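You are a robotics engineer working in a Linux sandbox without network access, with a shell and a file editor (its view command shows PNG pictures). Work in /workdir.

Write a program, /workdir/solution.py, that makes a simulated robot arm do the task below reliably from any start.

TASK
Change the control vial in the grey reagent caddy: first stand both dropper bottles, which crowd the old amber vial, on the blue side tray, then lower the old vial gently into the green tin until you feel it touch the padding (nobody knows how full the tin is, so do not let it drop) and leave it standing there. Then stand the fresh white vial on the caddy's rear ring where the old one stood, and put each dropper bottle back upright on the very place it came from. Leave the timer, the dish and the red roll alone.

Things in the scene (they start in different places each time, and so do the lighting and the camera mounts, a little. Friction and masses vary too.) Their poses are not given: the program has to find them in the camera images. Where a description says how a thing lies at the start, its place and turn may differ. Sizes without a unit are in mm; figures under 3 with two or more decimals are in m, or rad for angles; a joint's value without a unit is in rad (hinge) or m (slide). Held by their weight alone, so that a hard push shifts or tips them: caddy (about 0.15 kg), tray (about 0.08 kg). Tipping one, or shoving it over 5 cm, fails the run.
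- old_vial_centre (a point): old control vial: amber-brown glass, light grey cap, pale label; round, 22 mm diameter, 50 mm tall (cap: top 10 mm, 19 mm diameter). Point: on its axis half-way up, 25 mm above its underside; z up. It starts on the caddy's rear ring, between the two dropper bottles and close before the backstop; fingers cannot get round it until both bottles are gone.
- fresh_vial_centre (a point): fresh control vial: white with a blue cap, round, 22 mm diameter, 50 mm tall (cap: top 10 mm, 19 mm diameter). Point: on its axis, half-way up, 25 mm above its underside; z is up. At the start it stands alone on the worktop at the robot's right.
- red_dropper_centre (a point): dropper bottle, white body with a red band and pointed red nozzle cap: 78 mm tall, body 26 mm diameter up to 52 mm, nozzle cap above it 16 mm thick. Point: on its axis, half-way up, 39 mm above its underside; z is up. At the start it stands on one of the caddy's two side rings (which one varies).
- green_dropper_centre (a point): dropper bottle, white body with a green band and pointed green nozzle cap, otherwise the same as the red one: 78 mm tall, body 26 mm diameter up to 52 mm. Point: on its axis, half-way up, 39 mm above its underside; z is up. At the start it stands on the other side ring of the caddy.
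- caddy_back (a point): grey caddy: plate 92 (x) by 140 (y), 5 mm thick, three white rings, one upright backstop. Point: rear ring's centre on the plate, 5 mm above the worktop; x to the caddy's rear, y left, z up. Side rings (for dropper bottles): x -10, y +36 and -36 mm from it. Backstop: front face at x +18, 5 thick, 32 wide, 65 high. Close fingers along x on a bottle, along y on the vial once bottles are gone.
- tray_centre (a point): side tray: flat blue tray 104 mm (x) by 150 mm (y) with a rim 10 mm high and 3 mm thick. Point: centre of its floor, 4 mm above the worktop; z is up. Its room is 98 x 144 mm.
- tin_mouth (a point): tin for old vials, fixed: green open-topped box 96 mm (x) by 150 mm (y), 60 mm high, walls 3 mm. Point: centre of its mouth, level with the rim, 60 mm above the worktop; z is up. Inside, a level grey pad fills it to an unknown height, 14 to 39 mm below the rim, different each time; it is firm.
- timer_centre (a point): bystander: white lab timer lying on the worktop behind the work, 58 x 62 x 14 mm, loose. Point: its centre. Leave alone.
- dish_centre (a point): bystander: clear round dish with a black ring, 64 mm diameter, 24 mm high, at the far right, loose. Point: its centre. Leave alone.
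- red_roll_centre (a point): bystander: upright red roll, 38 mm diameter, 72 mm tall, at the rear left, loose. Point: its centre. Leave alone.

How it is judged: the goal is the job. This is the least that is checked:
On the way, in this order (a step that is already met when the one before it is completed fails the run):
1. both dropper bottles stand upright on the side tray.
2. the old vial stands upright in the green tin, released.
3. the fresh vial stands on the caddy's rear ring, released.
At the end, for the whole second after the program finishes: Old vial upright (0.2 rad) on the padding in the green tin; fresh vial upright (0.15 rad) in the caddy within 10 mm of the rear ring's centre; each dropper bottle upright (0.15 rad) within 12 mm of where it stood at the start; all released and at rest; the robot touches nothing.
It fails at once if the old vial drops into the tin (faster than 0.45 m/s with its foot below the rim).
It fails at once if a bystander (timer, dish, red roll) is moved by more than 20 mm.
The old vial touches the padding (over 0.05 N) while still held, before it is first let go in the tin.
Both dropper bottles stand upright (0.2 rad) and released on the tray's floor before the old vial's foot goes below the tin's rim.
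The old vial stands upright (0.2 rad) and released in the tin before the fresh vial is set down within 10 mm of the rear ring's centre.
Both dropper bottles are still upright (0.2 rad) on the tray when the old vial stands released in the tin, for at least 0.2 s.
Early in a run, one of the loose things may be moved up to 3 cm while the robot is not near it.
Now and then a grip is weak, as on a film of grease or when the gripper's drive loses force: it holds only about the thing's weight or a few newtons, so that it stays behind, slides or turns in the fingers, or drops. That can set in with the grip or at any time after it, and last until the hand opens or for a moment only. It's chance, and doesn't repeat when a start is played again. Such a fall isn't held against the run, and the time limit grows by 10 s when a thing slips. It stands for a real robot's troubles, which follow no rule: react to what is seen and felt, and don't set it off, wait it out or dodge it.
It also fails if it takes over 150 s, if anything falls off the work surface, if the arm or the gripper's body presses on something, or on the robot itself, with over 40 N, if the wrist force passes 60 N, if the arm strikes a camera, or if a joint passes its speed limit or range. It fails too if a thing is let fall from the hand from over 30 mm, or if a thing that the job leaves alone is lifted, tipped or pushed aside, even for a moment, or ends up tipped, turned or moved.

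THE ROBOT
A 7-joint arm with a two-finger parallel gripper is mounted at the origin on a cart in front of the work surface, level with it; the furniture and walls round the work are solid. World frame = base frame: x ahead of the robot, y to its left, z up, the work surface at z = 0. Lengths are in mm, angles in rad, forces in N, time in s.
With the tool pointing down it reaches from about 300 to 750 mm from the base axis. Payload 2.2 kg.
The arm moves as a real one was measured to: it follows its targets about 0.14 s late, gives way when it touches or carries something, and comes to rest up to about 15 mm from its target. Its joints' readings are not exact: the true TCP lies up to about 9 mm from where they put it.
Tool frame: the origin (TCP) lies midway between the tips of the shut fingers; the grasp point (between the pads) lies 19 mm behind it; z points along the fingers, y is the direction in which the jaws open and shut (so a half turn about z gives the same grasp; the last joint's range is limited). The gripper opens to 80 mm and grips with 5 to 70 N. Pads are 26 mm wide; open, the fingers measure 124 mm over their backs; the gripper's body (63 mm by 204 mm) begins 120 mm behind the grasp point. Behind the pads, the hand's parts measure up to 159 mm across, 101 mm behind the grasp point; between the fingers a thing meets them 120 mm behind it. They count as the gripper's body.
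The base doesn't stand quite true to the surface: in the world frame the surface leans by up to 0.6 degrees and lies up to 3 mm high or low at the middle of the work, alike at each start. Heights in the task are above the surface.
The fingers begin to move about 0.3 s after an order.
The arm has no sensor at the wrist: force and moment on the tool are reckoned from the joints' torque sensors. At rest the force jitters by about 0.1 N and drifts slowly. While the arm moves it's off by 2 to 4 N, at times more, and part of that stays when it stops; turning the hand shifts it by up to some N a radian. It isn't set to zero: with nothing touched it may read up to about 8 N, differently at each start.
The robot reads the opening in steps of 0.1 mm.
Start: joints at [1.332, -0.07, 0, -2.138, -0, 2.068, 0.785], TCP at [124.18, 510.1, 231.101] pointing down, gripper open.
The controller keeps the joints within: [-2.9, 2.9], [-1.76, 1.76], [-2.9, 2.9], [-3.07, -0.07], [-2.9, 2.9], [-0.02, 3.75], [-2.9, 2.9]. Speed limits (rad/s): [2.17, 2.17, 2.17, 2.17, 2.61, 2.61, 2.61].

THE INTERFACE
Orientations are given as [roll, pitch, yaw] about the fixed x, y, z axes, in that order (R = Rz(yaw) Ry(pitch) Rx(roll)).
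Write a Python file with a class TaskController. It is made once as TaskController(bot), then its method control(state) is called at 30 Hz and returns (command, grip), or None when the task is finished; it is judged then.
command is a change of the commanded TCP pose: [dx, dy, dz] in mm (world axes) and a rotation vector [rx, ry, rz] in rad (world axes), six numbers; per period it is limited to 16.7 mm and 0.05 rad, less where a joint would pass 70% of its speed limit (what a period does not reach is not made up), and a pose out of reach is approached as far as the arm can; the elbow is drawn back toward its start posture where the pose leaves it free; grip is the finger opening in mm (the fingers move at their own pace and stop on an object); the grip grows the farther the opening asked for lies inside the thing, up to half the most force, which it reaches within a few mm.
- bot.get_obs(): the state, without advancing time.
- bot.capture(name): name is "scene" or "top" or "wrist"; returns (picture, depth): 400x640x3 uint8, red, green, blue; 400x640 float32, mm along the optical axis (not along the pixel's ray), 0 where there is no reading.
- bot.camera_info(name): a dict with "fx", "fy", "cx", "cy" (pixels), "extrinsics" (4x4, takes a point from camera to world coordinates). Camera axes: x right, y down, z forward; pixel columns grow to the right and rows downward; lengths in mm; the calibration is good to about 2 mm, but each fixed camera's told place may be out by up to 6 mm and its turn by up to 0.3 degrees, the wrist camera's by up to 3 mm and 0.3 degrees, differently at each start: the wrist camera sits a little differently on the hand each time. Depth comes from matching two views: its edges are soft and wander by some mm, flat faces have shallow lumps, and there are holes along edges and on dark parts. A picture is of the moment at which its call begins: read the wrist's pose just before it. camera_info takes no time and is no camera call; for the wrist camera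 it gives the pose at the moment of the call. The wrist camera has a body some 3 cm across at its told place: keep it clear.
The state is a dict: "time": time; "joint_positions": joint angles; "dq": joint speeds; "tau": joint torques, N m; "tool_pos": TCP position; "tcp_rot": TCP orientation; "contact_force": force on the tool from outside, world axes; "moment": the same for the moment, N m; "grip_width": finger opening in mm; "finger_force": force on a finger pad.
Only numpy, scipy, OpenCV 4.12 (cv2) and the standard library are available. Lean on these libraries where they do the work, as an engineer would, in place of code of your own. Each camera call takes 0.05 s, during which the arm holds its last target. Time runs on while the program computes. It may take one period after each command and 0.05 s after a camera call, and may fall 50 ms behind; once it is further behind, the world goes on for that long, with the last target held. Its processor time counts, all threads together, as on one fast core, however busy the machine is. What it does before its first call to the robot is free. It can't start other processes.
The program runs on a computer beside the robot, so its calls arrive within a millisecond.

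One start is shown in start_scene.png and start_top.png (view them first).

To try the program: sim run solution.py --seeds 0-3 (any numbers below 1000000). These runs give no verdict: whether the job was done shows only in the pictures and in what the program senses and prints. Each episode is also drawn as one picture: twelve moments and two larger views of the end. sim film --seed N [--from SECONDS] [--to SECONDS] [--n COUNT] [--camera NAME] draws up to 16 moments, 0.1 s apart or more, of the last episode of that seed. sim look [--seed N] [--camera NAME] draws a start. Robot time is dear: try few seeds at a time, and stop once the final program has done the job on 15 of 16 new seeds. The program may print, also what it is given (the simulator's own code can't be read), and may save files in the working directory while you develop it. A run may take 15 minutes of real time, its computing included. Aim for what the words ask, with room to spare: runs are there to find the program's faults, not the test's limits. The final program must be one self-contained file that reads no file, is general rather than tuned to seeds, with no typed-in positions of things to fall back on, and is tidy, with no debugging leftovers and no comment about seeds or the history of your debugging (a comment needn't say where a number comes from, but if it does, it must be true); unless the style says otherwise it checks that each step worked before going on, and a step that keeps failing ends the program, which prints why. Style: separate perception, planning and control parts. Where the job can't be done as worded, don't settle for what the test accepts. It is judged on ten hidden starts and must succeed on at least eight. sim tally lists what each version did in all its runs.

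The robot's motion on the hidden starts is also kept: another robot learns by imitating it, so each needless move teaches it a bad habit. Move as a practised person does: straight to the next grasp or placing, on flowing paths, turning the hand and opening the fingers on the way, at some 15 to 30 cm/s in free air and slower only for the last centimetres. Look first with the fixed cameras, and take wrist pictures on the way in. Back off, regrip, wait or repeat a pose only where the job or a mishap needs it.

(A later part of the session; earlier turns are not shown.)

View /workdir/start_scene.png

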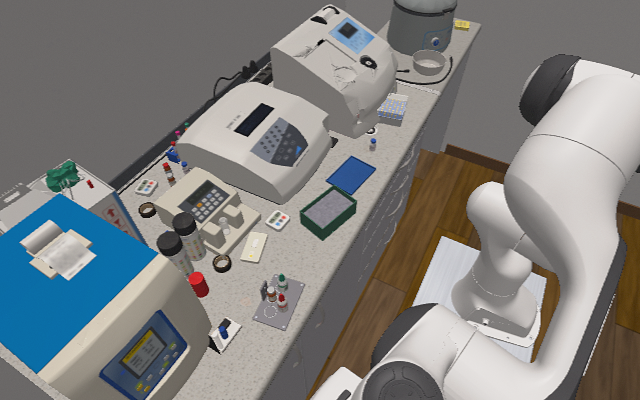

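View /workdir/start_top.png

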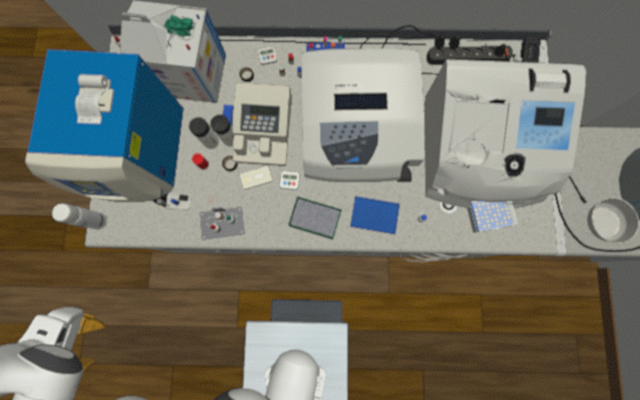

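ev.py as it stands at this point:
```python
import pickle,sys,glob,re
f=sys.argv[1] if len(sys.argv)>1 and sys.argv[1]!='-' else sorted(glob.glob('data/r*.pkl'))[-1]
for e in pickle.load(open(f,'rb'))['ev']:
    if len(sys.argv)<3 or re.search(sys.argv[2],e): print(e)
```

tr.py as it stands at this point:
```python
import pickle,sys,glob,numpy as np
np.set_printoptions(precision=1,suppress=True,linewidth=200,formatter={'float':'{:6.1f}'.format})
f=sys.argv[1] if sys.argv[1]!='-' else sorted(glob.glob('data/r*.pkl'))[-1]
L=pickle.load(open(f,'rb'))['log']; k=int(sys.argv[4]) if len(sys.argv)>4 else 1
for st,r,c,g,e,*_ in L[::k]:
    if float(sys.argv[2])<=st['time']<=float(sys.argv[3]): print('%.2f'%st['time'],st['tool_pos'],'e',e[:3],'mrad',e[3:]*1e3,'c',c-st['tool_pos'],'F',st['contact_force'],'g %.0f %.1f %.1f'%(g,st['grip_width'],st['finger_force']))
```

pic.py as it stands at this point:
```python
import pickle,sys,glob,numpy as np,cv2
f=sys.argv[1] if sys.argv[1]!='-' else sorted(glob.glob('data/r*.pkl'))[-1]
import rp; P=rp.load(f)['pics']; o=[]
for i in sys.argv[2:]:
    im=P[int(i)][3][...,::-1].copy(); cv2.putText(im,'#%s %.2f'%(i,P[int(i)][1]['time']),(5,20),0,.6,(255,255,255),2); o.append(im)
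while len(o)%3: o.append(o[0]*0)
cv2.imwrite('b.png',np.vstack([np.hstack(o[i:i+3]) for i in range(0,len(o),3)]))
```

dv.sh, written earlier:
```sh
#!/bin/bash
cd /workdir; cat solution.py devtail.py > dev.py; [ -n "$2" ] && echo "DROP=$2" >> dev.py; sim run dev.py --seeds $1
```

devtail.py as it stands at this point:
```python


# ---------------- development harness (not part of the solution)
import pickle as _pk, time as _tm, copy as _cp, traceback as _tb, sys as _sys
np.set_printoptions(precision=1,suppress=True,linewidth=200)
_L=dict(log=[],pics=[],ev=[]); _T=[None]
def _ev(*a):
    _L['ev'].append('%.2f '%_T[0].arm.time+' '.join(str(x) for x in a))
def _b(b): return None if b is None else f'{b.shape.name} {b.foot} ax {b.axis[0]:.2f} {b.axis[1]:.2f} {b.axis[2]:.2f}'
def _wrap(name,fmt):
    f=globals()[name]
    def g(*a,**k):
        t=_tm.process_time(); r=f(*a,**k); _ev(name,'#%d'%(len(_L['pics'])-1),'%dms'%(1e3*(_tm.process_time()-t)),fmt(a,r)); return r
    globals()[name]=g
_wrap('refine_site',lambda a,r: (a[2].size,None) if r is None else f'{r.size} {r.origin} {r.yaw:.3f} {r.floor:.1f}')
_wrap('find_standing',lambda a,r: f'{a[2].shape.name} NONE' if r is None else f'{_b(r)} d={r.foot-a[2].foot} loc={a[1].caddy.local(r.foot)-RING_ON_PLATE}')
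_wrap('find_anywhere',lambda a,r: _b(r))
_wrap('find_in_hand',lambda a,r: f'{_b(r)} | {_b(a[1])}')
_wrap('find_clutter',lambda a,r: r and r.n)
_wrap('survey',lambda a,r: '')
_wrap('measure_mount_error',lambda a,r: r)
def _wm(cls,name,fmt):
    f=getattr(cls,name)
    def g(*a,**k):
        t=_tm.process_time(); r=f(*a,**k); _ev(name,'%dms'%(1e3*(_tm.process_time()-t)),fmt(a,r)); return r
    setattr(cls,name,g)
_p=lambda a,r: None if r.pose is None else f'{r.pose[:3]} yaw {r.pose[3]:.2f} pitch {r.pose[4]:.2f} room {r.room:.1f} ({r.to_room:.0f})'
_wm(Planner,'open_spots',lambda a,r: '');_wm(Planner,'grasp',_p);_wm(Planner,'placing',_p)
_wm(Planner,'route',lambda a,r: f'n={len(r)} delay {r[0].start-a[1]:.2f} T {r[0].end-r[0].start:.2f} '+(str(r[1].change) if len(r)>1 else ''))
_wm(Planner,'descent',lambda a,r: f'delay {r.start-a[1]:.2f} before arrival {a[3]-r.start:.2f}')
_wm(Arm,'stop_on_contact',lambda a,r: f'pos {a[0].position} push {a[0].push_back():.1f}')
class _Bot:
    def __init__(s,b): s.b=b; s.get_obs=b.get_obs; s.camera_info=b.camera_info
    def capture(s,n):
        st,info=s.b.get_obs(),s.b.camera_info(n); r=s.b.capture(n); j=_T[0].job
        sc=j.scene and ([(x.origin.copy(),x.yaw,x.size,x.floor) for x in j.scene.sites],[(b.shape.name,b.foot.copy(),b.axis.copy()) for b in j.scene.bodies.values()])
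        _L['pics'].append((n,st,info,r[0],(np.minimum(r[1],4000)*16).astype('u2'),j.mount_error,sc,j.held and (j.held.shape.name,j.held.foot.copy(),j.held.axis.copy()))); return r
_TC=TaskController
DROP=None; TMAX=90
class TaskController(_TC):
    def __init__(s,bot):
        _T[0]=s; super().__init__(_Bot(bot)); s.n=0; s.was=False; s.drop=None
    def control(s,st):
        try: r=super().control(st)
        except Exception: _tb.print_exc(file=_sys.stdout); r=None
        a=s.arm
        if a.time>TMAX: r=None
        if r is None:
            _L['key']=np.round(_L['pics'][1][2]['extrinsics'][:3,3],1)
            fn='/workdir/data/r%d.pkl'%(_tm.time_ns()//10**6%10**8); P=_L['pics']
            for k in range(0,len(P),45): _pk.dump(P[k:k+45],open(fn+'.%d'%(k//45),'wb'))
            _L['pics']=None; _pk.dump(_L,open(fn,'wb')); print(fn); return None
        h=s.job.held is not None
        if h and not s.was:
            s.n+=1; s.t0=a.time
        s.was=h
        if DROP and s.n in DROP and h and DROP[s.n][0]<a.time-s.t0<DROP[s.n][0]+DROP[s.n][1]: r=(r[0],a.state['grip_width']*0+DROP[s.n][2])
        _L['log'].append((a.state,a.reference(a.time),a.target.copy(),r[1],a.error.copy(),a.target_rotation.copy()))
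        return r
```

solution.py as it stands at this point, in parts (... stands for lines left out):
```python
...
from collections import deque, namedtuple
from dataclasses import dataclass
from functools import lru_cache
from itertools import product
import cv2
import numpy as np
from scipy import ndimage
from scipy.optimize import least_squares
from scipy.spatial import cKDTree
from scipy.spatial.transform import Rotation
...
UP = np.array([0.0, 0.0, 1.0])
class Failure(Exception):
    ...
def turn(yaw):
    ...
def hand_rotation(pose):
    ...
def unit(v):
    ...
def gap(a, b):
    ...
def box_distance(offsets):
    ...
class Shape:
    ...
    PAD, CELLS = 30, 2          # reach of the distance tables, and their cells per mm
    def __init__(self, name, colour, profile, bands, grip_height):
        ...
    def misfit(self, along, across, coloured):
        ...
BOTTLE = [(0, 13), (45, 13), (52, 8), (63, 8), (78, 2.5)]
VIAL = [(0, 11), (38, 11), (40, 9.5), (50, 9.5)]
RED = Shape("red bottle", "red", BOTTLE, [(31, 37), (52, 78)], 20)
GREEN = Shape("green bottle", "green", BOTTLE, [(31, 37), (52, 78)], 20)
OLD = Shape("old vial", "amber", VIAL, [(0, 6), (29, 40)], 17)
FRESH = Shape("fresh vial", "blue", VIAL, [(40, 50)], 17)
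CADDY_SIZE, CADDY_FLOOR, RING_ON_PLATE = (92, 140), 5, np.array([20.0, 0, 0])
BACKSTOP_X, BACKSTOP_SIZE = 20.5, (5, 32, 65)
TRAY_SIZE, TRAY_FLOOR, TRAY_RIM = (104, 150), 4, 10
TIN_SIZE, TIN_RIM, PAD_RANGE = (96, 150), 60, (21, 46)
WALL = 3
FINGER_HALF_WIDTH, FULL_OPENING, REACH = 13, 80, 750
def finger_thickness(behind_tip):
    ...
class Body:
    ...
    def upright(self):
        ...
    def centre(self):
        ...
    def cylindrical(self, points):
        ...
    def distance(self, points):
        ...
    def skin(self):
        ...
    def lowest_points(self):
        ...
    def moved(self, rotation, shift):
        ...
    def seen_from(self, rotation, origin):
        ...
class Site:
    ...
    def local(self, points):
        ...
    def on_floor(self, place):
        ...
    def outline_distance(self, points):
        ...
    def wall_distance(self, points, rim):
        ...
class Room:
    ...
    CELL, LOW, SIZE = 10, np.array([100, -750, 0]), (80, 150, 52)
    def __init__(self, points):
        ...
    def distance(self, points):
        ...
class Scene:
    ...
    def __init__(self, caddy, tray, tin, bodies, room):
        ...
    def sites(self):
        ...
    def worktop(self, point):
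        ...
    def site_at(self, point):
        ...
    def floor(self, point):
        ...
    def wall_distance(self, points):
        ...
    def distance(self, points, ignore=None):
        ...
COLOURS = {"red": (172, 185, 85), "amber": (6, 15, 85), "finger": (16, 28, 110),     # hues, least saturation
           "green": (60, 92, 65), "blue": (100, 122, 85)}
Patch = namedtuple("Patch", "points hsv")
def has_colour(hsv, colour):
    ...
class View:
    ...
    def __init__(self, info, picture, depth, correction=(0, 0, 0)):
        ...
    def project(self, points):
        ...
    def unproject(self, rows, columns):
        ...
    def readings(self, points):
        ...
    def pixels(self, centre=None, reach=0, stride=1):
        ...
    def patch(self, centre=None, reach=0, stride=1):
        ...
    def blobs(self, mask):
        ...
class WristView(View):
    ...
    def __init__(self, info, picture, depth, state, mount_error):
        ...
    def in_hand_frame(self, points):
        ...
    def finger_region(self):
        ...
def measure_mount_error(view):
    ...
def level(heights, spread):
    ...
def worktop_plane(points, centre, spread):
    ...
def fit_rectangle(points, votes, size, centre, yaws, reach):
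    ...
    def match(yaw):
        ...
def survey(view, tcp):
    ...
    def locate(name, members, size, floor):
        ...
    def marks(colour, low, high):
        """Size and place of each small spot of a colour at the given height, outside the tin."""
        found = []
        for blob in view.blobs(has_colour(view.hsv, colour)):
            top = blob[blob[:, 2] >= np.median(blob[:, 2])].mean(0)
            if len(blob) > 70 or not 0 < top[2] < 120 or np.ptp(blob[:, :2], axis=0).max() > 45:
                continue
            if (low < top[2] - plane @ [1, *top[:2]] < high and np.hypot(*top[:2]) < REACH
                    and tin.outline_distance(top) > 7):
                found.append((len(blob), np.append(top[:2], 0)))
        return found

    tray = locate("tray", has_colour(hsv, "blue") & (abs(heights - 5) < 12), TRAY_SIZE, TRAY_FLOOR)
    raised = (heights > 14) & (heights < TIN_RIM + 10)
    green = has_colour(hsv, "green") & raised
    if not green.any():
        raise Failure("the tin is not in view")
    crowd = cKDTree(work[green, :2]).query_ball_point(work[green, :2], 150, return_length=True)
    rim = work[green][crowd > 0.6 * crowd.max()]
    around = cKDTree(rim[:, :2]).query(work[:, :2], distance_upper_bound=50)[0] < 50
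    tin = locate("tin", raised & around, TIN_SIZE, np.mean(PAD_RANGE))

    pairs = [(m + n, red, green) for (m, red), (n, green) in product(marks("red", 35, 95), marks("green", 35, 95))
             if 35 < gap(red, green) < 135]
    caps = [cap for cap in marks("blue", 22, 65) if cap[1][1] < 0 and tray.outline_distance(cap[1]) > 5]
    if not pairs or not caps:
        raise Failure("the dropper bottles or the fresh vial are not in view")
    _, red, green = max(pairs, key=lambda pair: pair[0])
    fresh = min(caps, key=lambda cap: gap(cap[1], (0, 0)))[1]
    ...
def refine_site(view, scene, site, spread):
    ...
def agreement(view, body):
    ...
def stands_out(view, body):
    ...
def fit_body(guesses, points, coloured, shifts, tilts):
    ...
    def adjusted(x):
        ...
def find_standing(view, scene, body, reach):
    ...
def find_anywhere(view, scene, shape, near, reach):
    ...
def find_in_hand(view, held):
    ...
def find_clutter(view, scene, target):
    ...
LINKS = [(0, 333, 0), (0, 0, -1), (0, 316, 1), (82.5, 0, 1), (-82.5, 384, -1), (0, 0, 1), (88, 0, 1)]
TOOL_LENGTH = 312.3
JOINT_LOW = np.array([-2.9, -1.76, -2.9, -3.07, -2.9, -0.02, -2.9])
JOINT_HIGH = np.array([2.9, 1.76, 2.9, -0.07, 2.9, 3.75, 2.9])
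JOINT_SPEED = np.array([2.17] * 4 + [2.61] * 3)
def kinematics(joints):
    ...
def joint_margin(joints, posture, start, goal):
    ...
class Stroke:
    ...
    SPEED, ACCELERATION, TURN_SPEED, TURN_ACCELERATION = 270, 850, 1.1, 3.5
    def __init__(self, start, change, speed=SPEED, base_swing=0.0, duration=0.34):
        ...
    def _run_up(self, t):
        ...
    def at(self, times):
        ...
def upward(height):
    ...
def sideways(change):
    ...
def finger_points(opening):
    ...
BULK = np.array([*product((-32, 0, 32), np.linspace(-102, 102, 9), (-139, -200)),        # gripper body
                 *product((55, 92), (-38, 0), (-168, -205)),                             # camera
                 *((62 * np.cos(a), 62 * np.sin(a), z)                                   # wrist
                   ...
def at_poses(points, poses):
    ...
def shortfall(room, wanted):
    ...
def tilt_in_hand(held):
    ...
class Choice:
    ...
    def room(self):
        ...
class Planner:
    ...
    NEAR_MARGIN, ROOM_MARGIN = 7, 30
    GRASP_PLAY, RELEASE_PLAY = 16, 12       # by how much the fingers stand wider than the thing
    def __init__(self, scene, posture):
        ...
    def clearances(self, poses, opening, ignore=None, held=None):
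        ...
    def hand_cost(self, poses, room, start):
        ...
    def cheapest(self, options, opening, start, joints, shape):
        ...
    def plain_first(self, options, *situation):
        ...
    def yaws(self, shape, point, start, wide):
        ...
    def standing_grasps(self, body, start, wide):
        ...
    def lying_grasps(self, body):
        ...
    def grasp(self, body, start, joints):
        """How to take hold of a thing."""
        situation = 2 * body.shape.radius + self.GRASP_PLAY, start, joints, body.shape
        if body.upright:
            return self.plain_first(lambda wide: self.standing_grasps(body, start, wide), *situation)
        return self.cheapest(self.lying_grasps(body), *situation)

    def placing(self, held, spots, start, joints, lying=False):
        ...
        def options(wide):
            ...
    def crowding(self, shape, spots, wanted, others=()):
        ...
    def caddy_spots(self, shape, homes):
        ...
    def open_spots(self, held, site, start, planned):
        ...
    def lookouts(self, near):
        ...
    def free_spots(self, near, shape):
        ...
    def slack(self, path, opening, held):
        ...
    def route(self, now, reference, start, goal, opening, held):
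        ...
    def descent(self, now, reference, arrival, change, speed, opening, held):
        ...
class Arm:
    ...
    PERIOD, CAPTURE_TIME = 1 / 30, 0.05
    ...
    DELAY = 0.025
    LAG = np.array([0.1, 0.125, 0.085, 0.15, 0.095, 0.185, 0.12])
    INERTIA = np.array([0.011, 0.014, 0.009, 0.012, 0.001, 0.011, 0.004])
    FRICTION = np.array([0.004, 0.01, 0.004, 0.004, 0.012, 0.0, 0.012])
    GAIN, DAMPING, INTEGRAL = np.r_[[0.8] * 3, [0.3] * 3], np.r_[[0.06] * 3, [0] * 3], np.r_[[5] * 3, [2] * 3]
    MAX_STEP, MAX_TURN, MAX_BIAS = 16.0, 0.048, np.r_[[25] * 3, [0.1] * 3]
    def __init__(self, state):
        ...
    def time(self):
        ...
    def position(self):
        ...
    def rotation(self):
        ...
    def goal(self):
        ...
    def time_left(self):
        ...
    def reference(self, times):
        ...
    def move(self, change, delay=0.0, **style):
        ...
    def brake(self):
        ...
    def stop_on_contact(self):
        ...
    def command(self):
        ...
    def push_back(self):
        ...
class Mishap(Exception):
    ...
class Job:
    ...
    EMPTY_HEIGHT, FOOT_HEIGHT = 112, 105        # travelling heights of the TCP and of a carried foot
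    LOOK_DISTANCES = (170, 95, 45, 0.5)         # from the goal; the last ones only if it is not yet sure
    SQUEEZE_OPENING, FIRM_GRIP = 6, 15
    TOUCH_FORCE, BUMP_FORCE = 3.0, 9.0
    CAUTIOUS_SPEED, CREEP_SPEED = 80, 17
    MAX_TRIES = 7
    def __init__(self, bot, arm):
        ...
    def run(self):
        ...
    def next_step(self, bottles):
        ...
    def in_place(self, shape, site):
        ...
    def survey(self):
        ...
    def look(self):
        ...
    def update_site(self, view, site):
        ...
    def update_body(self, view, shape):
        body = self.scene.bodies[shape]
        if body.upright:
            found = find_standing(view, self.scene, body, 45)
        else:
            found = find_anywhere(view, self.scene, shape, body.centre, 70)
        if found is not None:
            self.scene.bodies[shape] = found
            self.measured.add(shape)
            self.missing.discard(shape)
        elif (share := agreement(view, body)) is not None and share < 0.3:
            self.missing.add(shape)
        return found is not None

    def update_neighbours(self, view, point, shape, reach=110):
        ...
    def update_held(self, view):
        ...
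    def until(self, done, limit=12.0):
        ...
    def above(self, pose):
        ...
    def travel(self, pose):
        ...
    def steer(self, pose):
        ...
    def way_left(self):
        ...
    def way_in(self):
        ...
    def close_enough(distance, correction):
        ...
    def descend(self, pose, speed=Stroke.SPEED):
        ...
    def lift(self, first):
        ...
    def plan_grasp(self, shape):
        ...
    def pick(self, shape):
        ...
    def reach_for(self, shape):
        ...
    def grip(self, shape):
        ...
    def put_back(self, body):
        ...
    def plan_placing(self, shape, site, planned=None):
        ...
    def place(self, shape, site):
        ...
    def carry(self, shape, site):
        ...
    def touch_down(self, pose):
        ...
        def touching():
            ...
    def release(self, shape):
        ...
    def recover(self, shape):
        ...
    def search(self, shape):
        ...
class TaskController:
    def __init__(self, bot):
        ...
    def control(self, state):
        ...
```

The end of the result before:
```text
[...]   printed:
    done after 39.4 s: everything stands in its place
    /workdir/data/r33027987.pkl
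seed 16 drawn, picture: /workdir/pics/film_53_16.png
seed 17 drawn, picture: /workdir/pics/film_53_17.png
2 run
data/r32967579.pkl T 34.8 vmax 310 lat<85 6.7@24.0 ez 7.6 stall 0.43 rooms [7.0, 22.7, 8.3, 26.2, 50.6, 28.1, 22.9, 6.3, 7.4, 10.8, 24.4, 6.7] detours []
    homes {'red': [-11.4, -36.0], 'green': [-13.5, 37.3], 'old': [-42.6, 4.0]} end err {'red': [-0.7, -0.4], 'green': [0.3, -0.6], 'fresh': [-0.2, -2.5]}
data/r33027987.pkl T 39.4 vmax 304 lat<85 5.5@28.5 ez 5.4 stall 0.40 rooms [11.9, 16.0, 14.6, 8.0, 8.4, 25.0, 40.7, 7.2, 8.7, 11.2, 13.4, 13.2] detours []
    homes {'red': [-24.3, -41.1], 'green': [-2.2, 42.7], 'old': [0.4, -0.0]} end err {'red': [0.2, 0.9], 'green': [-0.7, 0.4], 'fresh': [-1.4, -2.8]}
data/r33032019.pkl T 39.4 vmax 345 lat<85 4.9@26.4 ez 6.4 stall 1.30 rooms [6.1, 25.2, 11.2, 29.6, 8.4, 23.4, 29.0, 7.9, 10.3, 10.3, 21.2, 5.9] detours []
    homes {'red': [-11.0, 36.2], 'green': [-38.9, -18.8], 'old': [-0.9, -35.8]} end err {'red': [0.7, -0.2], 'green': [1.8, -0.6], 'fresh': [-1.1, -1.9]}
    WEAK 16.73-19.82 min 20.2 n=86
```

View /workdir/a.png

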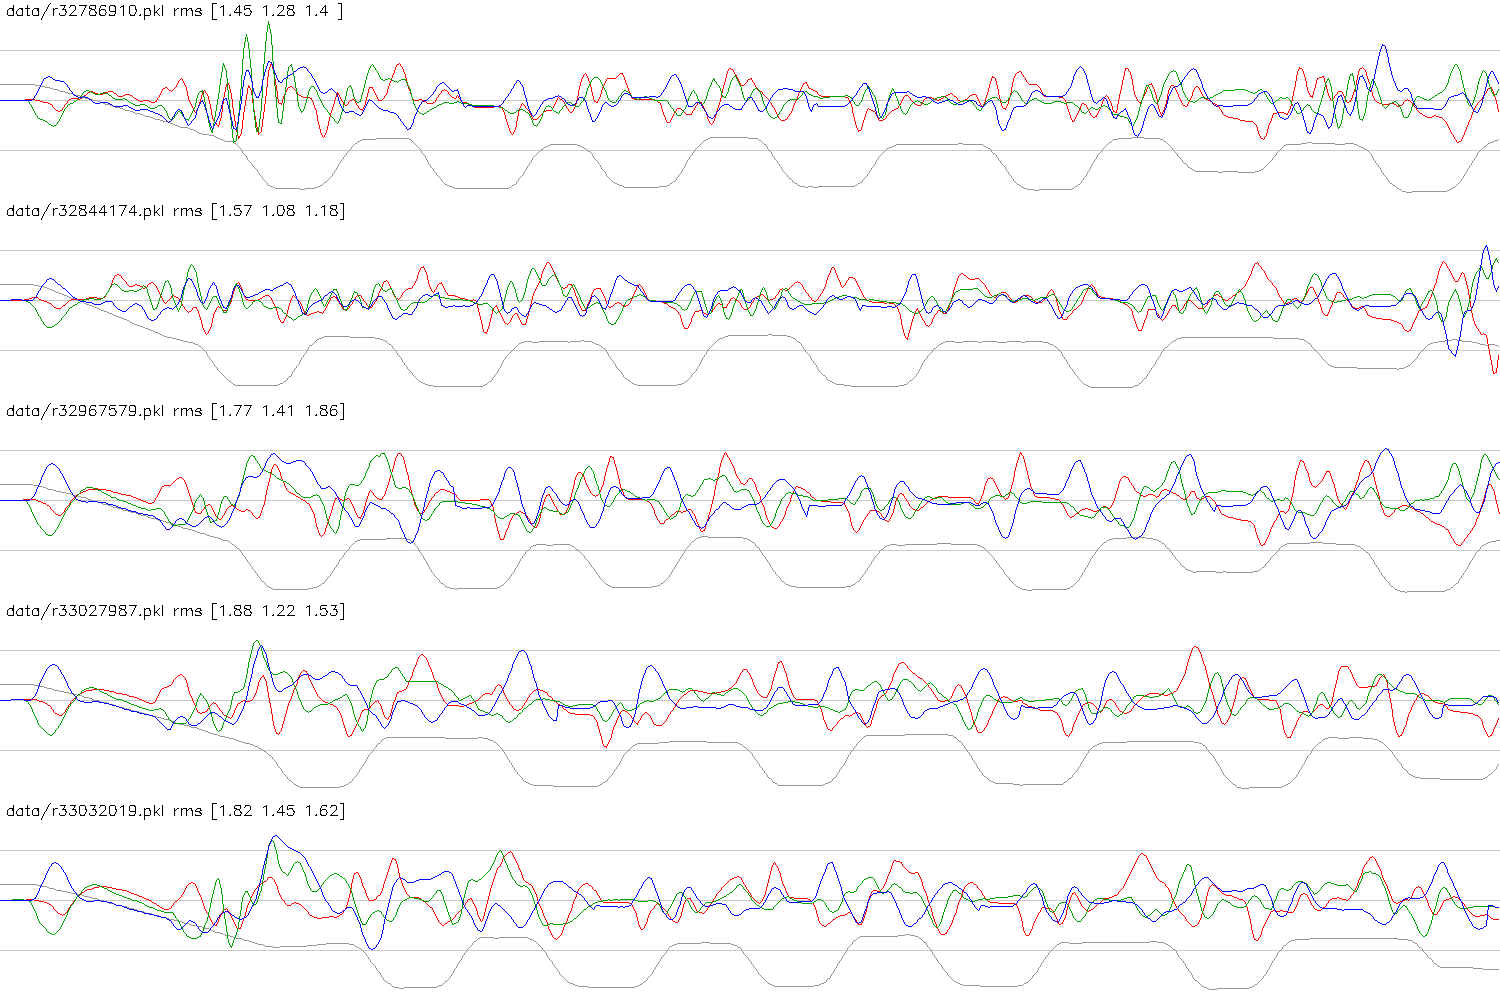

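```bash
cd /workdir && python3 ev.py data/r33032019.pkl | head -44; python3 tr.py data/r33032019.pkl 3.0 5.6 4;python3 tr.py data/r32967579.pkl 23.3 24.8 2
```

```text
0.03 measure_mount_error #0 0ms [-2.3 -0.6  0. ]
0.03 survey #1 219ms 
0.33 grasp 7ms [ 431.5 -176.2   25. ] yaw 1.31 pitch 0.00 room 8.7 (103)
0.33 route 4ms n=1 delay 0.00 T 3.32 
2.80 refine_site #2 27ms ((92, 140), None)
2.80 find_standing #2 11ms green bottle [ 440.1 -176.2    7.8] ax 0.00 0.00 1.00 d=[ 8.7 -0.1  2.8] loc=[-18.3 -26.6   7.8]
2.88 find_standing #2 1ms red bottle NONE
2.88 find_standing #2 0ms old vial NONE
2.92 grasp 7ms [ 440.1 -176.2   27.8] yaw 1.31 pitch 0.00 room 6.6 (99)
3.12 refine_site #3 27ms (92, 140) [ 459.7 -159.3    1.4] -0.090 5.0
3.12 find_standing #3 13ms green bottle [ 439.1 -176.3    6.8] ax 0.00 0.00 1.00 d=[-1.  -0.  -2.4] loc=[-38.9 -18.8   5.4]
3.20 find_standing #3 6ms red bottle [ 471.6 -123.4    7.3] ax 0.00 0.00 1.00 d=[ 6.2 -0.2  0.9] loc=[-11.4  36.8   5.9]
3.20 find_standing #3 0ms old vial NONE
3.23 grasp 6ms [ 439.1 -176.3   26.8] yaw 1.09 pitch 0.00 room 8.2 (100)
3.33 refine_site #4 27ms (92, 140) [ 458.7 -159.2    1.2] -0.095 5.0
3.33 find_standing #4 11ms green bottle [ 438.9 -176.3    6.8] ax 0.00 0.00 1.00 d=[ 0.8 -0.3  0.2] loc=[-38.1 -19.    5.6]
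3.42 find_standing #4 11ms red bottle [ 471.1 -124.     6.8] ax 0.00 0.00 1.00 d=[ 0.3 -0.6 -0.3] loc=[-11.   36.2   5.6]
3.42 find_standing #4 11ms old vial NONE
3.45 grasp 7ms [ 438.9 -176.3   26.8] yaw 1.08 pitch 0.00 room 8.1 (100)
3.78 refine_site #5 27ms (92, 140) [ 458.4 -159.2    1.1] -0.089 5.0
3.78 find_standing #5 8ms green bottle [ 438.7 -176.6    6.1] ax 0.00 0.00 1.00 d=[-0.  -0.2 -0.5] loc=[-38.1 -19.1   5. ]
3.87 find_standing #5 14ms red bottle [ 471.  -123.9    6.6] ax 0.00 0.00 1.00 d=[ 0.3 -0.1 -0.1] loc=[-10.6  36.2   5.6]
3.87 find_standing #5 11ms old vial [ 474.3 -197.     5.8] ax 0.00 0.00 1.00 d=[ -4.  -36.   -0.3] loc=[ -0.8 -36.2   4.7]
3.90 grasp 7ms [ 438.7 -176.6   26.1] yaw 1.87 pitch 0.00 room 6.1 (99)
3.90 descent 0ms delay 0.67 before arrival 0.55
6.07 find_in_hand #6 15ms green bottle [ 1.1  0.  17.4] ax 0.00 0.00 -1.00 | green bottle [-0.1  0.  17.9] ax 0.01 0.00 -1.00
6.07 open_spots 7ms 
6.07 placing 4ms [490.7  19.6  21.9] yaw 1.87 pitch -0.00 room 25.6 (77)
6.07 route 4ms n=1 delay 0.00 T 1.25 
6.48 find_in_hand #7 14ms green bottle [ 1.2  0.  17.4] ax 0.00 0.00 -1.00 | green bottle [ 0.5  0.  17.9] ax 0.01 0.00 -1.00
6.57 refine_site #7 23ms (104, 150) [495.6  81.    1.4] 0.109 4.0
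6.57 open_spots 7ms 
6.57 placing 8ms [499.3  48.4  23.3] yaw 1.87 pitch -0.00 room 25.2 (93)
6.87 find_in_hand #8 12ms green bottle [ 1.2  0.  17. ] ax -0.00 0.00 -1.00 | green bottle [ 0.8  0.  17.9] ax 0.01 0.00 -1.00
6.95 refine_site #8 16ms (104, 150) [496.2  81.1   2.4] 0.115 4.0
6.95 open_spots 11ms 
6.95 placing 3ms [500.1  48.5  24.3] yaw 1.87 pitch -0.00 room 25.2 (93)
6.95 descent 3ms delay 0.00 before arrival 0.37
7.95 stop_on_contact 0ms pos [499.3  48.7  24.8] push 8.0
8.72 find_standing #9 15ms green bottle [499.7  48.7   7.1] ax 0.00 0.00 1.00 d=[ 0.8 -0.8  0.3] loc=[  2.5 210.7   6.1]
8.72 grasp 7ms [ 471.  -123.9   26.6] yaw 1.61 pitch 0.00 room 10.8 (76)
8.72 route 0ms n=1 delay 0.00 T 1.15 
9.33 refine_site #10 15ms ((92, 140), None)
9.33 find_standing #10 8ms red bottle NONE
3.17 [ 410.6 -116.0  123.8] e [  -2.9   -3.0   -1.9] mrad [ -19.2   19.0   -1.6] c [  25.3  -54.2  -11.8] F [   0.6   -1.3    1.2] g 42 73.8 0.0
3.30 [ 424.7 -149.9  118.3] e [  -0.7    0.9   -1.5] mrad [  -9.0   14.4   -0.3] c [  18.6  -32.9  -11.4] F [   1.0   -1.0    0.2] g 42 61.0 0.0
3.48 [ 436.0 -173.8  110.4] e [   1.6    1.1    2.2] mrad [  -5.8   -3.0   -1.7] c [   4.0  -10.8   -3.0] F [   1.6   -0.8    1.2] g 42 44.0 0.0
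3.62 [ 437.1 -182.3  106.1] e [   2.3    6.1    6.0] mrad [   6.3  -16.0    2.5] c [   3.4    1.4    5.6] F [  -0.3   -1.5    0.8] g 42 42.1 0.0
3.75 [ 438.7 -179.2  106.1] e [   0.2    2.9    5.9] mrad [  10.1  -17.2    3.2] c [  -0.3   -4.8    7.7] F [   1.7   -1.2    1.8] g 42 42.0 0.0
3.93 [ 439.2 -180.0  107.0] e [  -0.3    3.7    5.0] mrad [  12.2  -15.8    6.2] c [  -0.2    1.5   11.2] F [  -0.2   -1.0    1.8] g 42 42.0 0.0
4.07 [ 439.8 -178.8  107.9] e [  -0.9    2.4    4.1] mrad [  12.8  -15.1   10.8] c [  -2.5   -0.5   12.6] F [  -0.8    0.3   -0.7] g 42 42.0 0.0
4.20 [ 440.6 -177.2  109.7] e [  -1.8    0.8    2.3] mrad [  11.9  -12.7    9.9] c [  -4.8   -1.6   11.1] F [  -0.1   -1.3    0.7] g 42 42.0 0.0
4.33 [ 440.6 -178.3  111.8] e [  -1.7    1.9    0.2] mrad [  10.7   -9.6   11.5] c [  -5.7    1.9    8.1] F [   1.7   -0.0    1.8] g 42 42.0 0.0
4.47 [ 440.5 -179.1  113.2] e [  -1.7    2.6   -1.2] mrad [  10.4   -7.6   12.4] c [  -6.8    4.4    5.5] F [   0.0   -1.4   -0.4] g 42 42.0 0.0
4.60 [ 439.7 -178.5  112.9] e [  -1.0    2.0   -1.0] mrad [  10.6   -8.7    9.5] c [  -8.6    3.8   -8.2] F [   1.3   -2.1    1.7] g 42 42.0 0.0
4.73 [ 436.1 -176.3  108.4] e [   2.7   -0.3   -1.2] mrad [   7.0  -11.8    7.5] c [   1.1   -2.6  -31.9] F [   2.1    1.4    2.4] g 42 42.0 0.0
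4.87 [ 437.9 -174.1   93.1] e [   0.8   -2.5   -4.1] mrad [  -2.0   10.4    2.6] c [   0.3   -7.7  -46.8] F [   3.2    0.4    1.7] g 42 42.0 0.0
5.00 [ 438.6 -175.5   66.1] e [   0.1   -1.1   -4.8] mrad [  -0.2   22.1   -4.5] c [   2.8   -4.3  -36.4] F [   3.1   -0.6    0.8] g 42 42.0 0.0
5.13 [ 436.9 -174.8   39.6] e [   1.8   -1.8   -2.1] mrad [   1.1   11.3   -5.8] c [   6.4   -5.4  -11.3] F [   3.7    0.8   -0.5] g 42 42.0 0.0
5.27 [ 434.6 -174.9   25.3] e [   4.1   -1.7    1.7] mrad [  -0.9   -6.7   -1.2] c [   7.7   -4.0    3.1] F [   4.1   -0.2    0.9] g 6 42.0 0.0
5.40 [ 437.7 -176.6   24.2] e [   1.0    0.0    1.9] mrad [   0.1   -6.5   -0.6] c [   2.5   -2.9    3.4] F [   5.0    0.2    3.0] g 6 42.0 0.0
5.53 [ 438.5 -176.8   24.2] e [   0.2    0.2    1.9] mrad [  -2.2   -5.0    0.9] c [   2.6   -2.9    5.1] F [   3.8    0.0    2.1] g 6 38.6 0.0
23.36 [ 475.5   17.0  113.3] e [   4.9    3.1   -2.5] mrad [   4.5   -0.2    8.8] c [  10.7   53.1   -2.8] F [  -4.6    3.6   -0.6] g 34 34.0 0.0
23.43 [ 477.3   35.8  114.6] e [   3.1    2.3   -3.6] mrad [   5.0    4.4    9.2] c [   8.8   59.0   -5.2] F [  -2.2    2.8    0.6] g 42 34.0 0.0
23.54 [ 478.9   68.8  114.4] e [   1.4    0.7   -3.2] mrad [   4.0    8.1    7.1] c [   8.5   45.3   -4.2] F [  -1.8    4.9   -0.8] g 42 34.0 0.0
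23.61 [ 479.6   85.6  113.5] e [   0.7    1.1   -2.3] mrad [   3.6   10.1    5.9] c [   7.3   40.7  -12.2] F [  -5.6    4.8   -0.8] g 42 34.0 0.0
23.68 [ 480.7  100.8  112.1] e [  -0.5    0.9   -1.7] mrad [   2.3   12.8    5.5] c [   5.4   31.1  -22.7] F [  -1.7    4.3    1.0] g 42 34.0 0.0
23.74 [ 481.9  113.8  108.1] e [  -1.9   -0.3   -1.3] mrad [   0.3   16.8    3.3] c [   4.7   20.3  -32.8] F [  -2.9    5.0    0.4] g 42 34.3 0.0
23.81 [ 481.4  123.7  100.5] e [  -1.8   -2.2   -0.9] mrad [  -3.1   16.6   -0.4] c [   5.6    9.6  -41.2] F [  -3.1    4.0    1.0] g 42 38.7 0.0
23.88 [ 481.4  130.8   89.6] e [  -2.1   -4.7   -0.7] mrad [  -9.2   18.1   -3.1] c [   5.0   -1.9  -44.9] F [  -3.5    3.3   -0.1] g 42 41.2 0.0
23.94 [ 482.4  133.8   76.3] e [  -3.2   -5.9   -0.8] mrad [ -12.9   18.1   -4.7] c [   3.3   -5.5  -42.0] F [  -2.6    5.0   -0.5] g 42 41.8 0.0
24.01 [ 483.5  132.7   61.5] e [  -4.3   -4.7   -0.4] mrad [ -13.8   16.8   -4.3] c [   0.6   -2.5  -32.6] F [  -4.8    3.2   -0.1] g 42 41.9 0.0
24.07 [ 483.5  130.2   47.0] e [  -4.4   -2.2    0.5] mrad [ -12.5   12.5   -3.7] c [  -0.2    1.1  -19.6] F [  -2.0    2.6   -2.2] g 42 42.0 0.0
24.14 [ 482.3  128.5   34.8] e [  -3.1   -0.4    1.6] mrad [ -10.1    6.1   -3.5] c [   1.1    2.1   -6.7] F [  -2.9    3.4   -1.7] g 42 42.0 0.0
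24.21 [ 480.1  127.9   26.4] e [  -0.9    0.2    2.5] mrad [  -7.4   -1.2   -4.2] c [   3.3    1.4    2.1] F [  -2.4    3.9   -1.6] g 6 42.0 0.0
24.27 [ 477.9  128.0   22.3] e [   1.2    0.0    2.8] mrad [  -4.8   -7.5   -5.6] c [   5.4    1.1    5.6] F [  -3.5    3.8   -1.5] g 6 42.0 0.0
24.34 [ 477.4  128.5   21.6] e [   1.7   -0.4    2.2] mrad [  -3.6   -8.5   -7.3] c [   5.4    0.7    5.5] F [  -4.4    3.8    0.9] g 6 42.0 0.0
24.41 [ 478.3  129.0   22.1] e [   0.9   -0.9    1.7] mrad [  -2.9   -6.9   -8.4] c [   3.4   -0.3    5.1] F [  -3.9    3.7   -0.2] g 6 42.0 0.0
24.48 [ 479.0  128.9   22.4] e [   0.2   -0.9    1.4] mrad [  -2.3   -5.7   -8.5] c [   2.6   -0.0    5.3] F [  -4.5    3.8    0.5] g 6 42.0 0.0
24.54 [ 479.2  128.5   22.4] e [  -0.0   -0.4    1.4] mrad [  -1.4   -5.4   -8.1] c [   2.6    1.0    6.1] F [  -4.0    3.4   -0.6] g 6 38.6 0.0
24.61 [ 479.3  128.0   22.3] e [  -0.1    0.1    1.5] mrad [  -0.4   -5.4   -7.8] c [   2.5    1.7    6.7] F [  -4.2    3.4   -0.5] g 6 32.7 0.0
24.68 [ 479.4  127.8   22.2] e [  -0.3    0.3    1.5] mrad [   0.5   -5.1   -7.9] c [   2.1    1.9    7.2] F [  -5.1    3.3   -0.1] g 6 26.3 0.0
24.74 [ 479.6  127.8   22.3] e [  -0.5    0.3    1.5] mrad [   1.4   -4.6   -8.3] c [   4.3    1.7   20.7] F [  -5.2    3.1   -1.4] g 6 23.2 35.0
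```

```bash
cd /workdir && python3 ev.py data/r33032019.pkl 'old vial' | head -20; python3 ev.py data/r32967579.pkl 'old vial' | head -20; python3 pic.py data/r33032019.pkl 1 3 5 12
```

View /workdir/b.png

```text
2.88 find_standing #2 0ms old vial NONE
3.20 find_standing #3 0ms old vial NONE
3.42 find_standing #4 11ms old vial NONE
3.87 find_standing #5 11ms old vial [ 474.3 -197.     5.8] ax 0.00 0.00 1.00 d=[ -4.  -36.   -0.3] loc=[ -0.8 -36.2   4.7]
9.42 find_standing #10 0ms old vial NONE
9.60 find_standing #11 5ms old vial [ 474.5 -197.1    6.5] ax 0.00 0.00 1.00 d=[-0.   0.5 -0.2] loc=[ -0.9 -35.8   4.5]
15.00 find_standing #16 4ms old vial NONE
15.32 find_standing #17 8ms old vial [ 474.6 -197.3    6.4] ax 0.00 0.00 1.00 d=[ 0.4 -0.4  0. ] loc=[ -0.4 -36.1   4.5]
16.90 find_in_hand #18 11ms old vial [ 4.1  0.  16.6] ax -0.04 0.00 -1.00 | old vial [ 3.3  0.  16.1] ax -0.01 0.00 -1.00
17.45 find_in_hand #19 7ms old vial [ 4.   0.  16.6] ax -0.03 0.00 -1.00 | old vial [ 3.3  0.  16.1] ax -0.01 0.00 -1.00
18.00 find_in_hand #20 7ms old vial [ 4.1  0.  16.5] ax -0.03 0.00 -1.00 | old vial [ 3.4  0.  16.1] ax -0.01 0.00 -1.00
18.22 find_in_hand #21 11ms old vial [ 4.2  0.  16.5] ax -0.04 0.00 -1.00 | old vial [ 3.4  0.  16.1] ax -0.01 0.00 -1.00
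18.50 find_in_hand #22 13ms old vial [ 4.   0.  16.6] ax -0.03 0.00 -1.00 | old vial [ 3.4  0.  16.1] ax -0.01 0.00 -1.00
20.65 find_standing #23 11ms old vial [466.6 245.9  48.4] ax 0.00 0.00 1.00 d=[-0.4 -0.5  4.1] loc=[-48.4 404.6  46.5]
2.61 find_standing #2 8ms old vial NONE
2.92 find_standing #3 12ms old vial [444.  -44.8   3. ] ax 0.00 0.00 1.00 d=[-40.1  15.8  -1. ] loc=[-42.9   4.    4. ]
7.44 find_standing #8 5ms old vial [444.7 -44.6   3.6] ax 0.00 0.00 1.00 d=[ 0.3 -0.1  0. ] loc=[-42.6   4.    4. ]
12.47 find_standing #13 0ms old vial NONE
12.82 find_standing #14 7ms old vial [443.5 -44.7   3.9] ax 0.00 0.00 1.00 d=[0.1 0.3 0.4] loc=[-42.6   4.3   4.4]
14.44 find_in_hand #15 18ms old vial [ 3.5  0.  17.4] ax -0.03 0.00 -1.00 | old vial [ 3.1  0.  16.5] ax 0.00 0.00 -1.00
14.89 find_in_hand #16 15ms old vial [ 3.3  0.  17.4] ax -0.02 0.00 -1.00 | old vial [ 3.   0.  16.5] ax 0.00 0.00 -1.00
15.18 find_in_hand #17 17ms old vial [ 3.7  0.  17.4] ax -0.03 0.00 -1.00 | old vial [ 2.8  0.  16.5] ax 0.00 0.00 -1.00
16.99 find_standing #18 11ms old vial [ 473.8 -255.    38.5] ax 0.00 0.00 1.00 d=[ 1.1 -0.4 -0.8] loc=[  46.1 -188.8   39. ]
```

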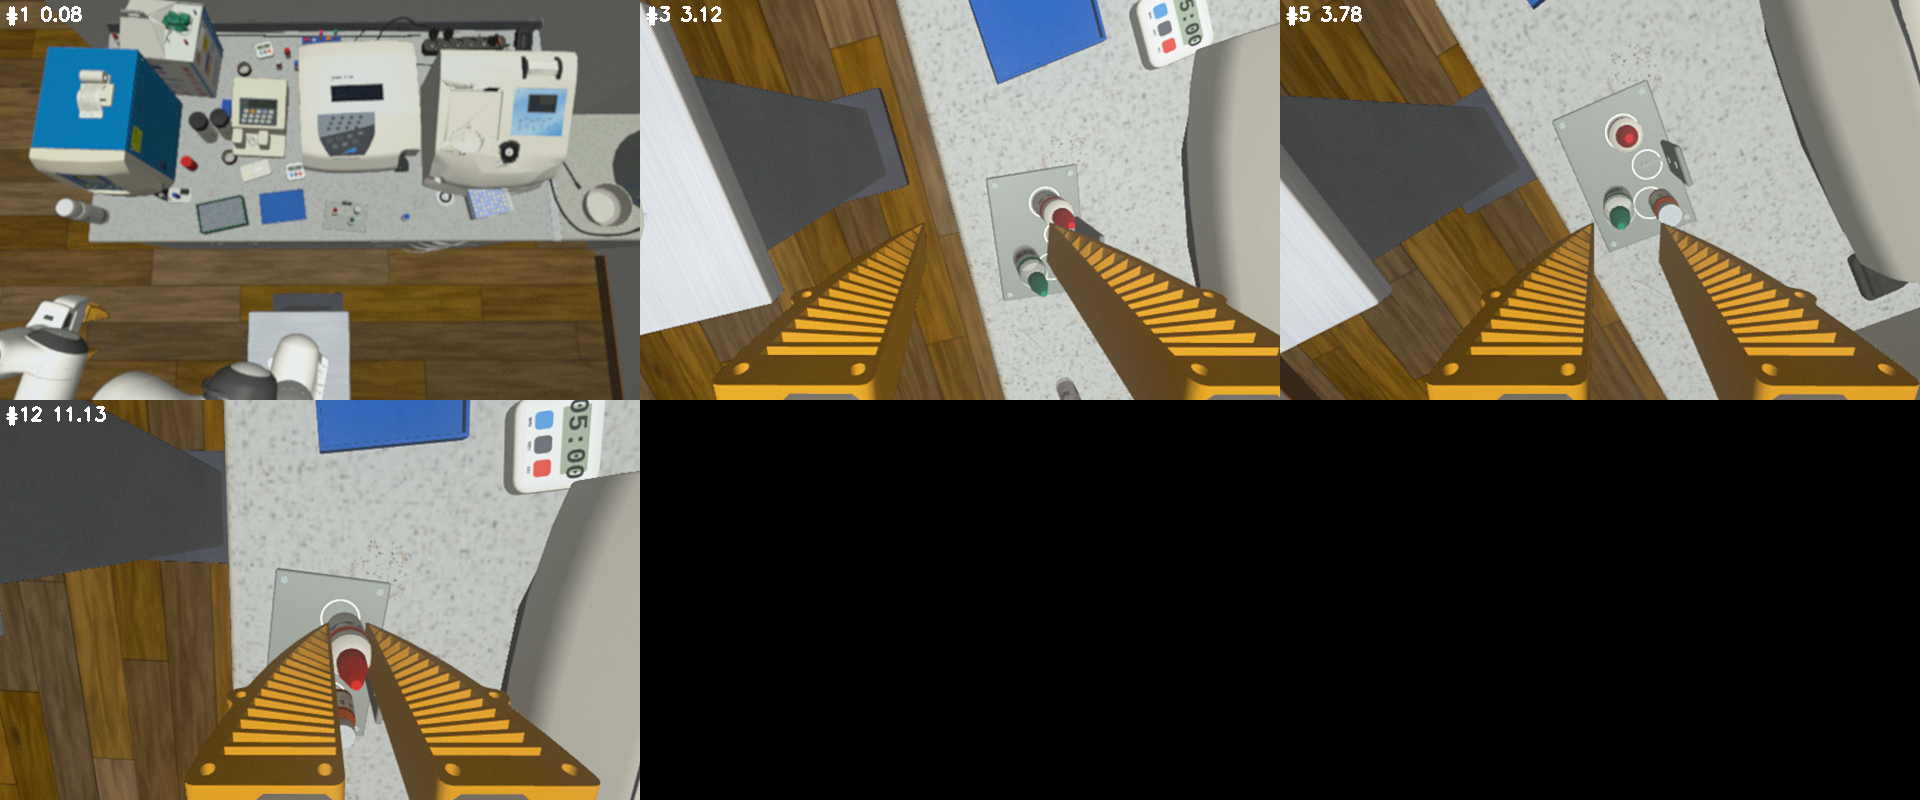

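```bash
cd /workdir && python3 - <<'E'
import pickle,glob,re,numpy as np
seen=set()
for f in sorted(glob.glob('data/r*.pkl')):
    try: D=pickle.load(open(f,'rb'))
    except Exception: continue
    key=tuple(D.get('key',[f]))
    if key in seen: continue
    seen.add(key)
    o={}
    for z in D['ev']:
        m=re.search(r'^(\S+) find_standing \S+ \S+ (\w+) \w+ \[.*loc=\[(.*)\]',z)
        if m and float(m.group(1))<16 and abs(float(m.group(3).split()[1]))<80: o.setdefault(m.group(2),[]).append((float(m.group(1)),np.array(m.group(3).split(),float)[:2]))
    print(f,{k:(v[0][0],v[min(1,len(v)-1)][1].round().tolist()) for k,v in sorted(o.items())})
E
```

```text
data/r29782841.pkl {'green': (3.15, [-14.0, -38.0]), 'old': (3.22, [-21.0, 2.0]), 'red': (3.57, [-6.0, 37.0])}
data/r30217338.pkl {}
data/r30497737.pkl {'green': (2.03, [-22.0, -34.0]), 'old': (1.62, [0.0, 1.0]), 'red': (1.62, [-31.0, 42.0])}
data/r30598040.pkl {'green': (2.75, [-11.0, 36.0]), 'old': (2.9, [-0.0, 1.0]), 'red': (2.35, [-27.0, -38.0])}
data/r30600141.pkl {'green': (1.8, [-7.0, 41.0]), 'old': (1.8, [0.0, 1.0]), 'red': (2.18, [-32.0, -23.0])}
data/r30600291.pkl {'green': (2.92, [-11.0, 36.0]), 'old': (3.1, [-0.0, 1.0]), 'red': (2.52, [-31.0, -26.0])}
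data/r30614219.pkl {'green': (2.36, [-38.0, -31.0]), 'old': (2.66, [1.0, -2.0]), 'red': (2.44, [-42.0, 33.0])}
data/r30660015.pkl {'fresh': (3.48, [-91.0, -43.0]), 'green': (3.39, [-29.0, -32.0]), 'old': (3.48, [-41.0, 16.0]), 'red': (3.76, [-14.0, 44.0])}
data/r30662815.pkl {'green': (2.98, [-24.0, -31.0]), 'old': (3.25, [-4.0, 1.0]), 'red': (3.07, [-23.0, 34.0])}
data/r31191180.pkl {'green': (2.41, [-26.0, 28.0]), 'old': (2.41, [-39.0, -14.0]), 'red': (2.33, [-16.0, -41.0])}
data/r31291988.pkl {'green': (3.63, [-8.0, 39.0]), 'old': (3.63, [-0.0, 1.0]), 'red': (3.23, [-19.0, -36.0])}
data/r31303901.pkl {'green': (2.95, [-13.0, 37.0]), 'old': (2.95, [-43.0, 4.0]), 'red': (2.55, [-11.0, -36.0])}
data/r31310779.pkl {'green': (3.13, [-11.0, 36.0]), 'old': (3.13, [-0.0, 0.0]), 'red': (3.05, [-25.0, -40.0])}
data/r31355376.pkl {'green': (2.83, [-11.0, -36.0]), 'old': (3.23, [-0.0, 1.0]), 'red': (3.23, [-10.0, 37.0])}
data/r31364001.pkl {'green': (2.09, [-23.0, -37.0]), 'old': (2.36, [-0.0, -0.0]), 'red': (1.89, [-30.0, 44.0])}
data/r31369637.pkl {'green': (1.8, [-35.0, 32.0]), 'old': (1.8, [-1.0, 0.0]), 'red': (2.22, [-26.0, -33.0])}
data/r31381892.pkl {'green': (3.09, [-10.0, -35.0]), 'old': (3.49, [-30.0, 5.0]), 'red': (3.17, [-10.0, 37.0])}
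data/r33027987.pkl {'green': (3.1, [-2.0, 43.0]), 'old': (3.28, [0.0, -0.0]), 'red': (2.7, [-24.0, -41.0])}
data/r33032019.pkl {'green': (2.8, [-39.0, -19.0]), 'old': (3.87, [-1.0, -36.0]), 'red': (3.2, [-11.0, 36.0])}
```

```bash
cd /workdir && python3 - <<'E'
exec(open('ed.py').read())
rep("""        if body.upright:
            found = find_standing(view, self.scene, body, 45)""","""        if body.upright:        # the fixed camera does not show where on the caddy the old vial is
            found = find_standing(view, self.scene, body, 65 if shape is OLD and OLD not in self.measured else 45)""")
rep("if 35 < gap(red, green) < 135]","if 28 < gap(red, green) < 150]")
save()
t=open('devtail.py').read()
t=t.replace("DROP=None; TMAX=90","DROP=None; WEAK={}; TMAX=90").replace("s.was=False;","s.was=False; s.sq=0; s.lo=80;")
t=t.replace("""        try: r=super().control(st)""","""        if s.lo==6 and s.sq in WEAK and WEAK[s.sq][1]: st=dict(st,finger_force=35.0)
        try: r=super().control(st)""")
t=t.replace("""        h=s.job.held is not None
""","""        if r[1]==6 and s.lo!=6: s.sq+=1
        s.lo=r[1]
        if s.lo==6 and s.sq in WEAK and a.state['tool_pos'][2]<WEAK[s.sq][2]: r=(r[0],WEAK[s.sq][0])
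        h=s.job.held is not None
""")
open('devtail.py','w').write(t)
E
./dv.sh 18 "None; WEAK={1:(25.6,False,999),3:(26.3,True,999),5:(22.3,True,999)}"; python3 sm.py 1
```

```text
seed 18: ran (49.18 s, 0.35 s of it while the program computed)
  peaks (forces smoothed over 0.04 s; joint_speed as a share of its limit): {'wrist_N': 8.31, 'joint_speed': 0.48}
  printed:
    4.0 s, red bottle: weak grip, taking it again
    12.5 s, green bottle: it shifted in the fingers as it was lifted
    22.6 s, old vial: it shifted in the fingers as it was lifted
    done after 47.8 s: everything stands in its place
    /workdir/data/r33178588.pkl
seed 18 drawn, picture: /workdir/pics/film_54_18.png
1 run
data/r33178588.pkl T 47.8 vmax 301 lat<85 7.7@24.6 ez 9.6 stall 1.30 rooms [10.3, 18.3, 11.8, 18.8, 12.9, 15.6, 8.6, 14.0, 7.9, 21.9, 20.8, 7.5, 19.2, 9.7, 23.5, 13.7] detours ['5.31 route 12ms n=3 delay 0.20 T 1.58 [-37.  -15.2   0.    0.    0. ]', '37.33 route 16ms n=3 delay 0.20 T 3.19 [-37.2 -14.8   0.    0.    0. ]']
    homes {'red': [-31.0, -36.9], 'green': [-28.0, 39.9], 'old': [0.2, -0.8]} end err {'red': [0.5, -0.7], 'green': [-0.3, -0.8], 'fresh': [0.5, -1.9]}
```

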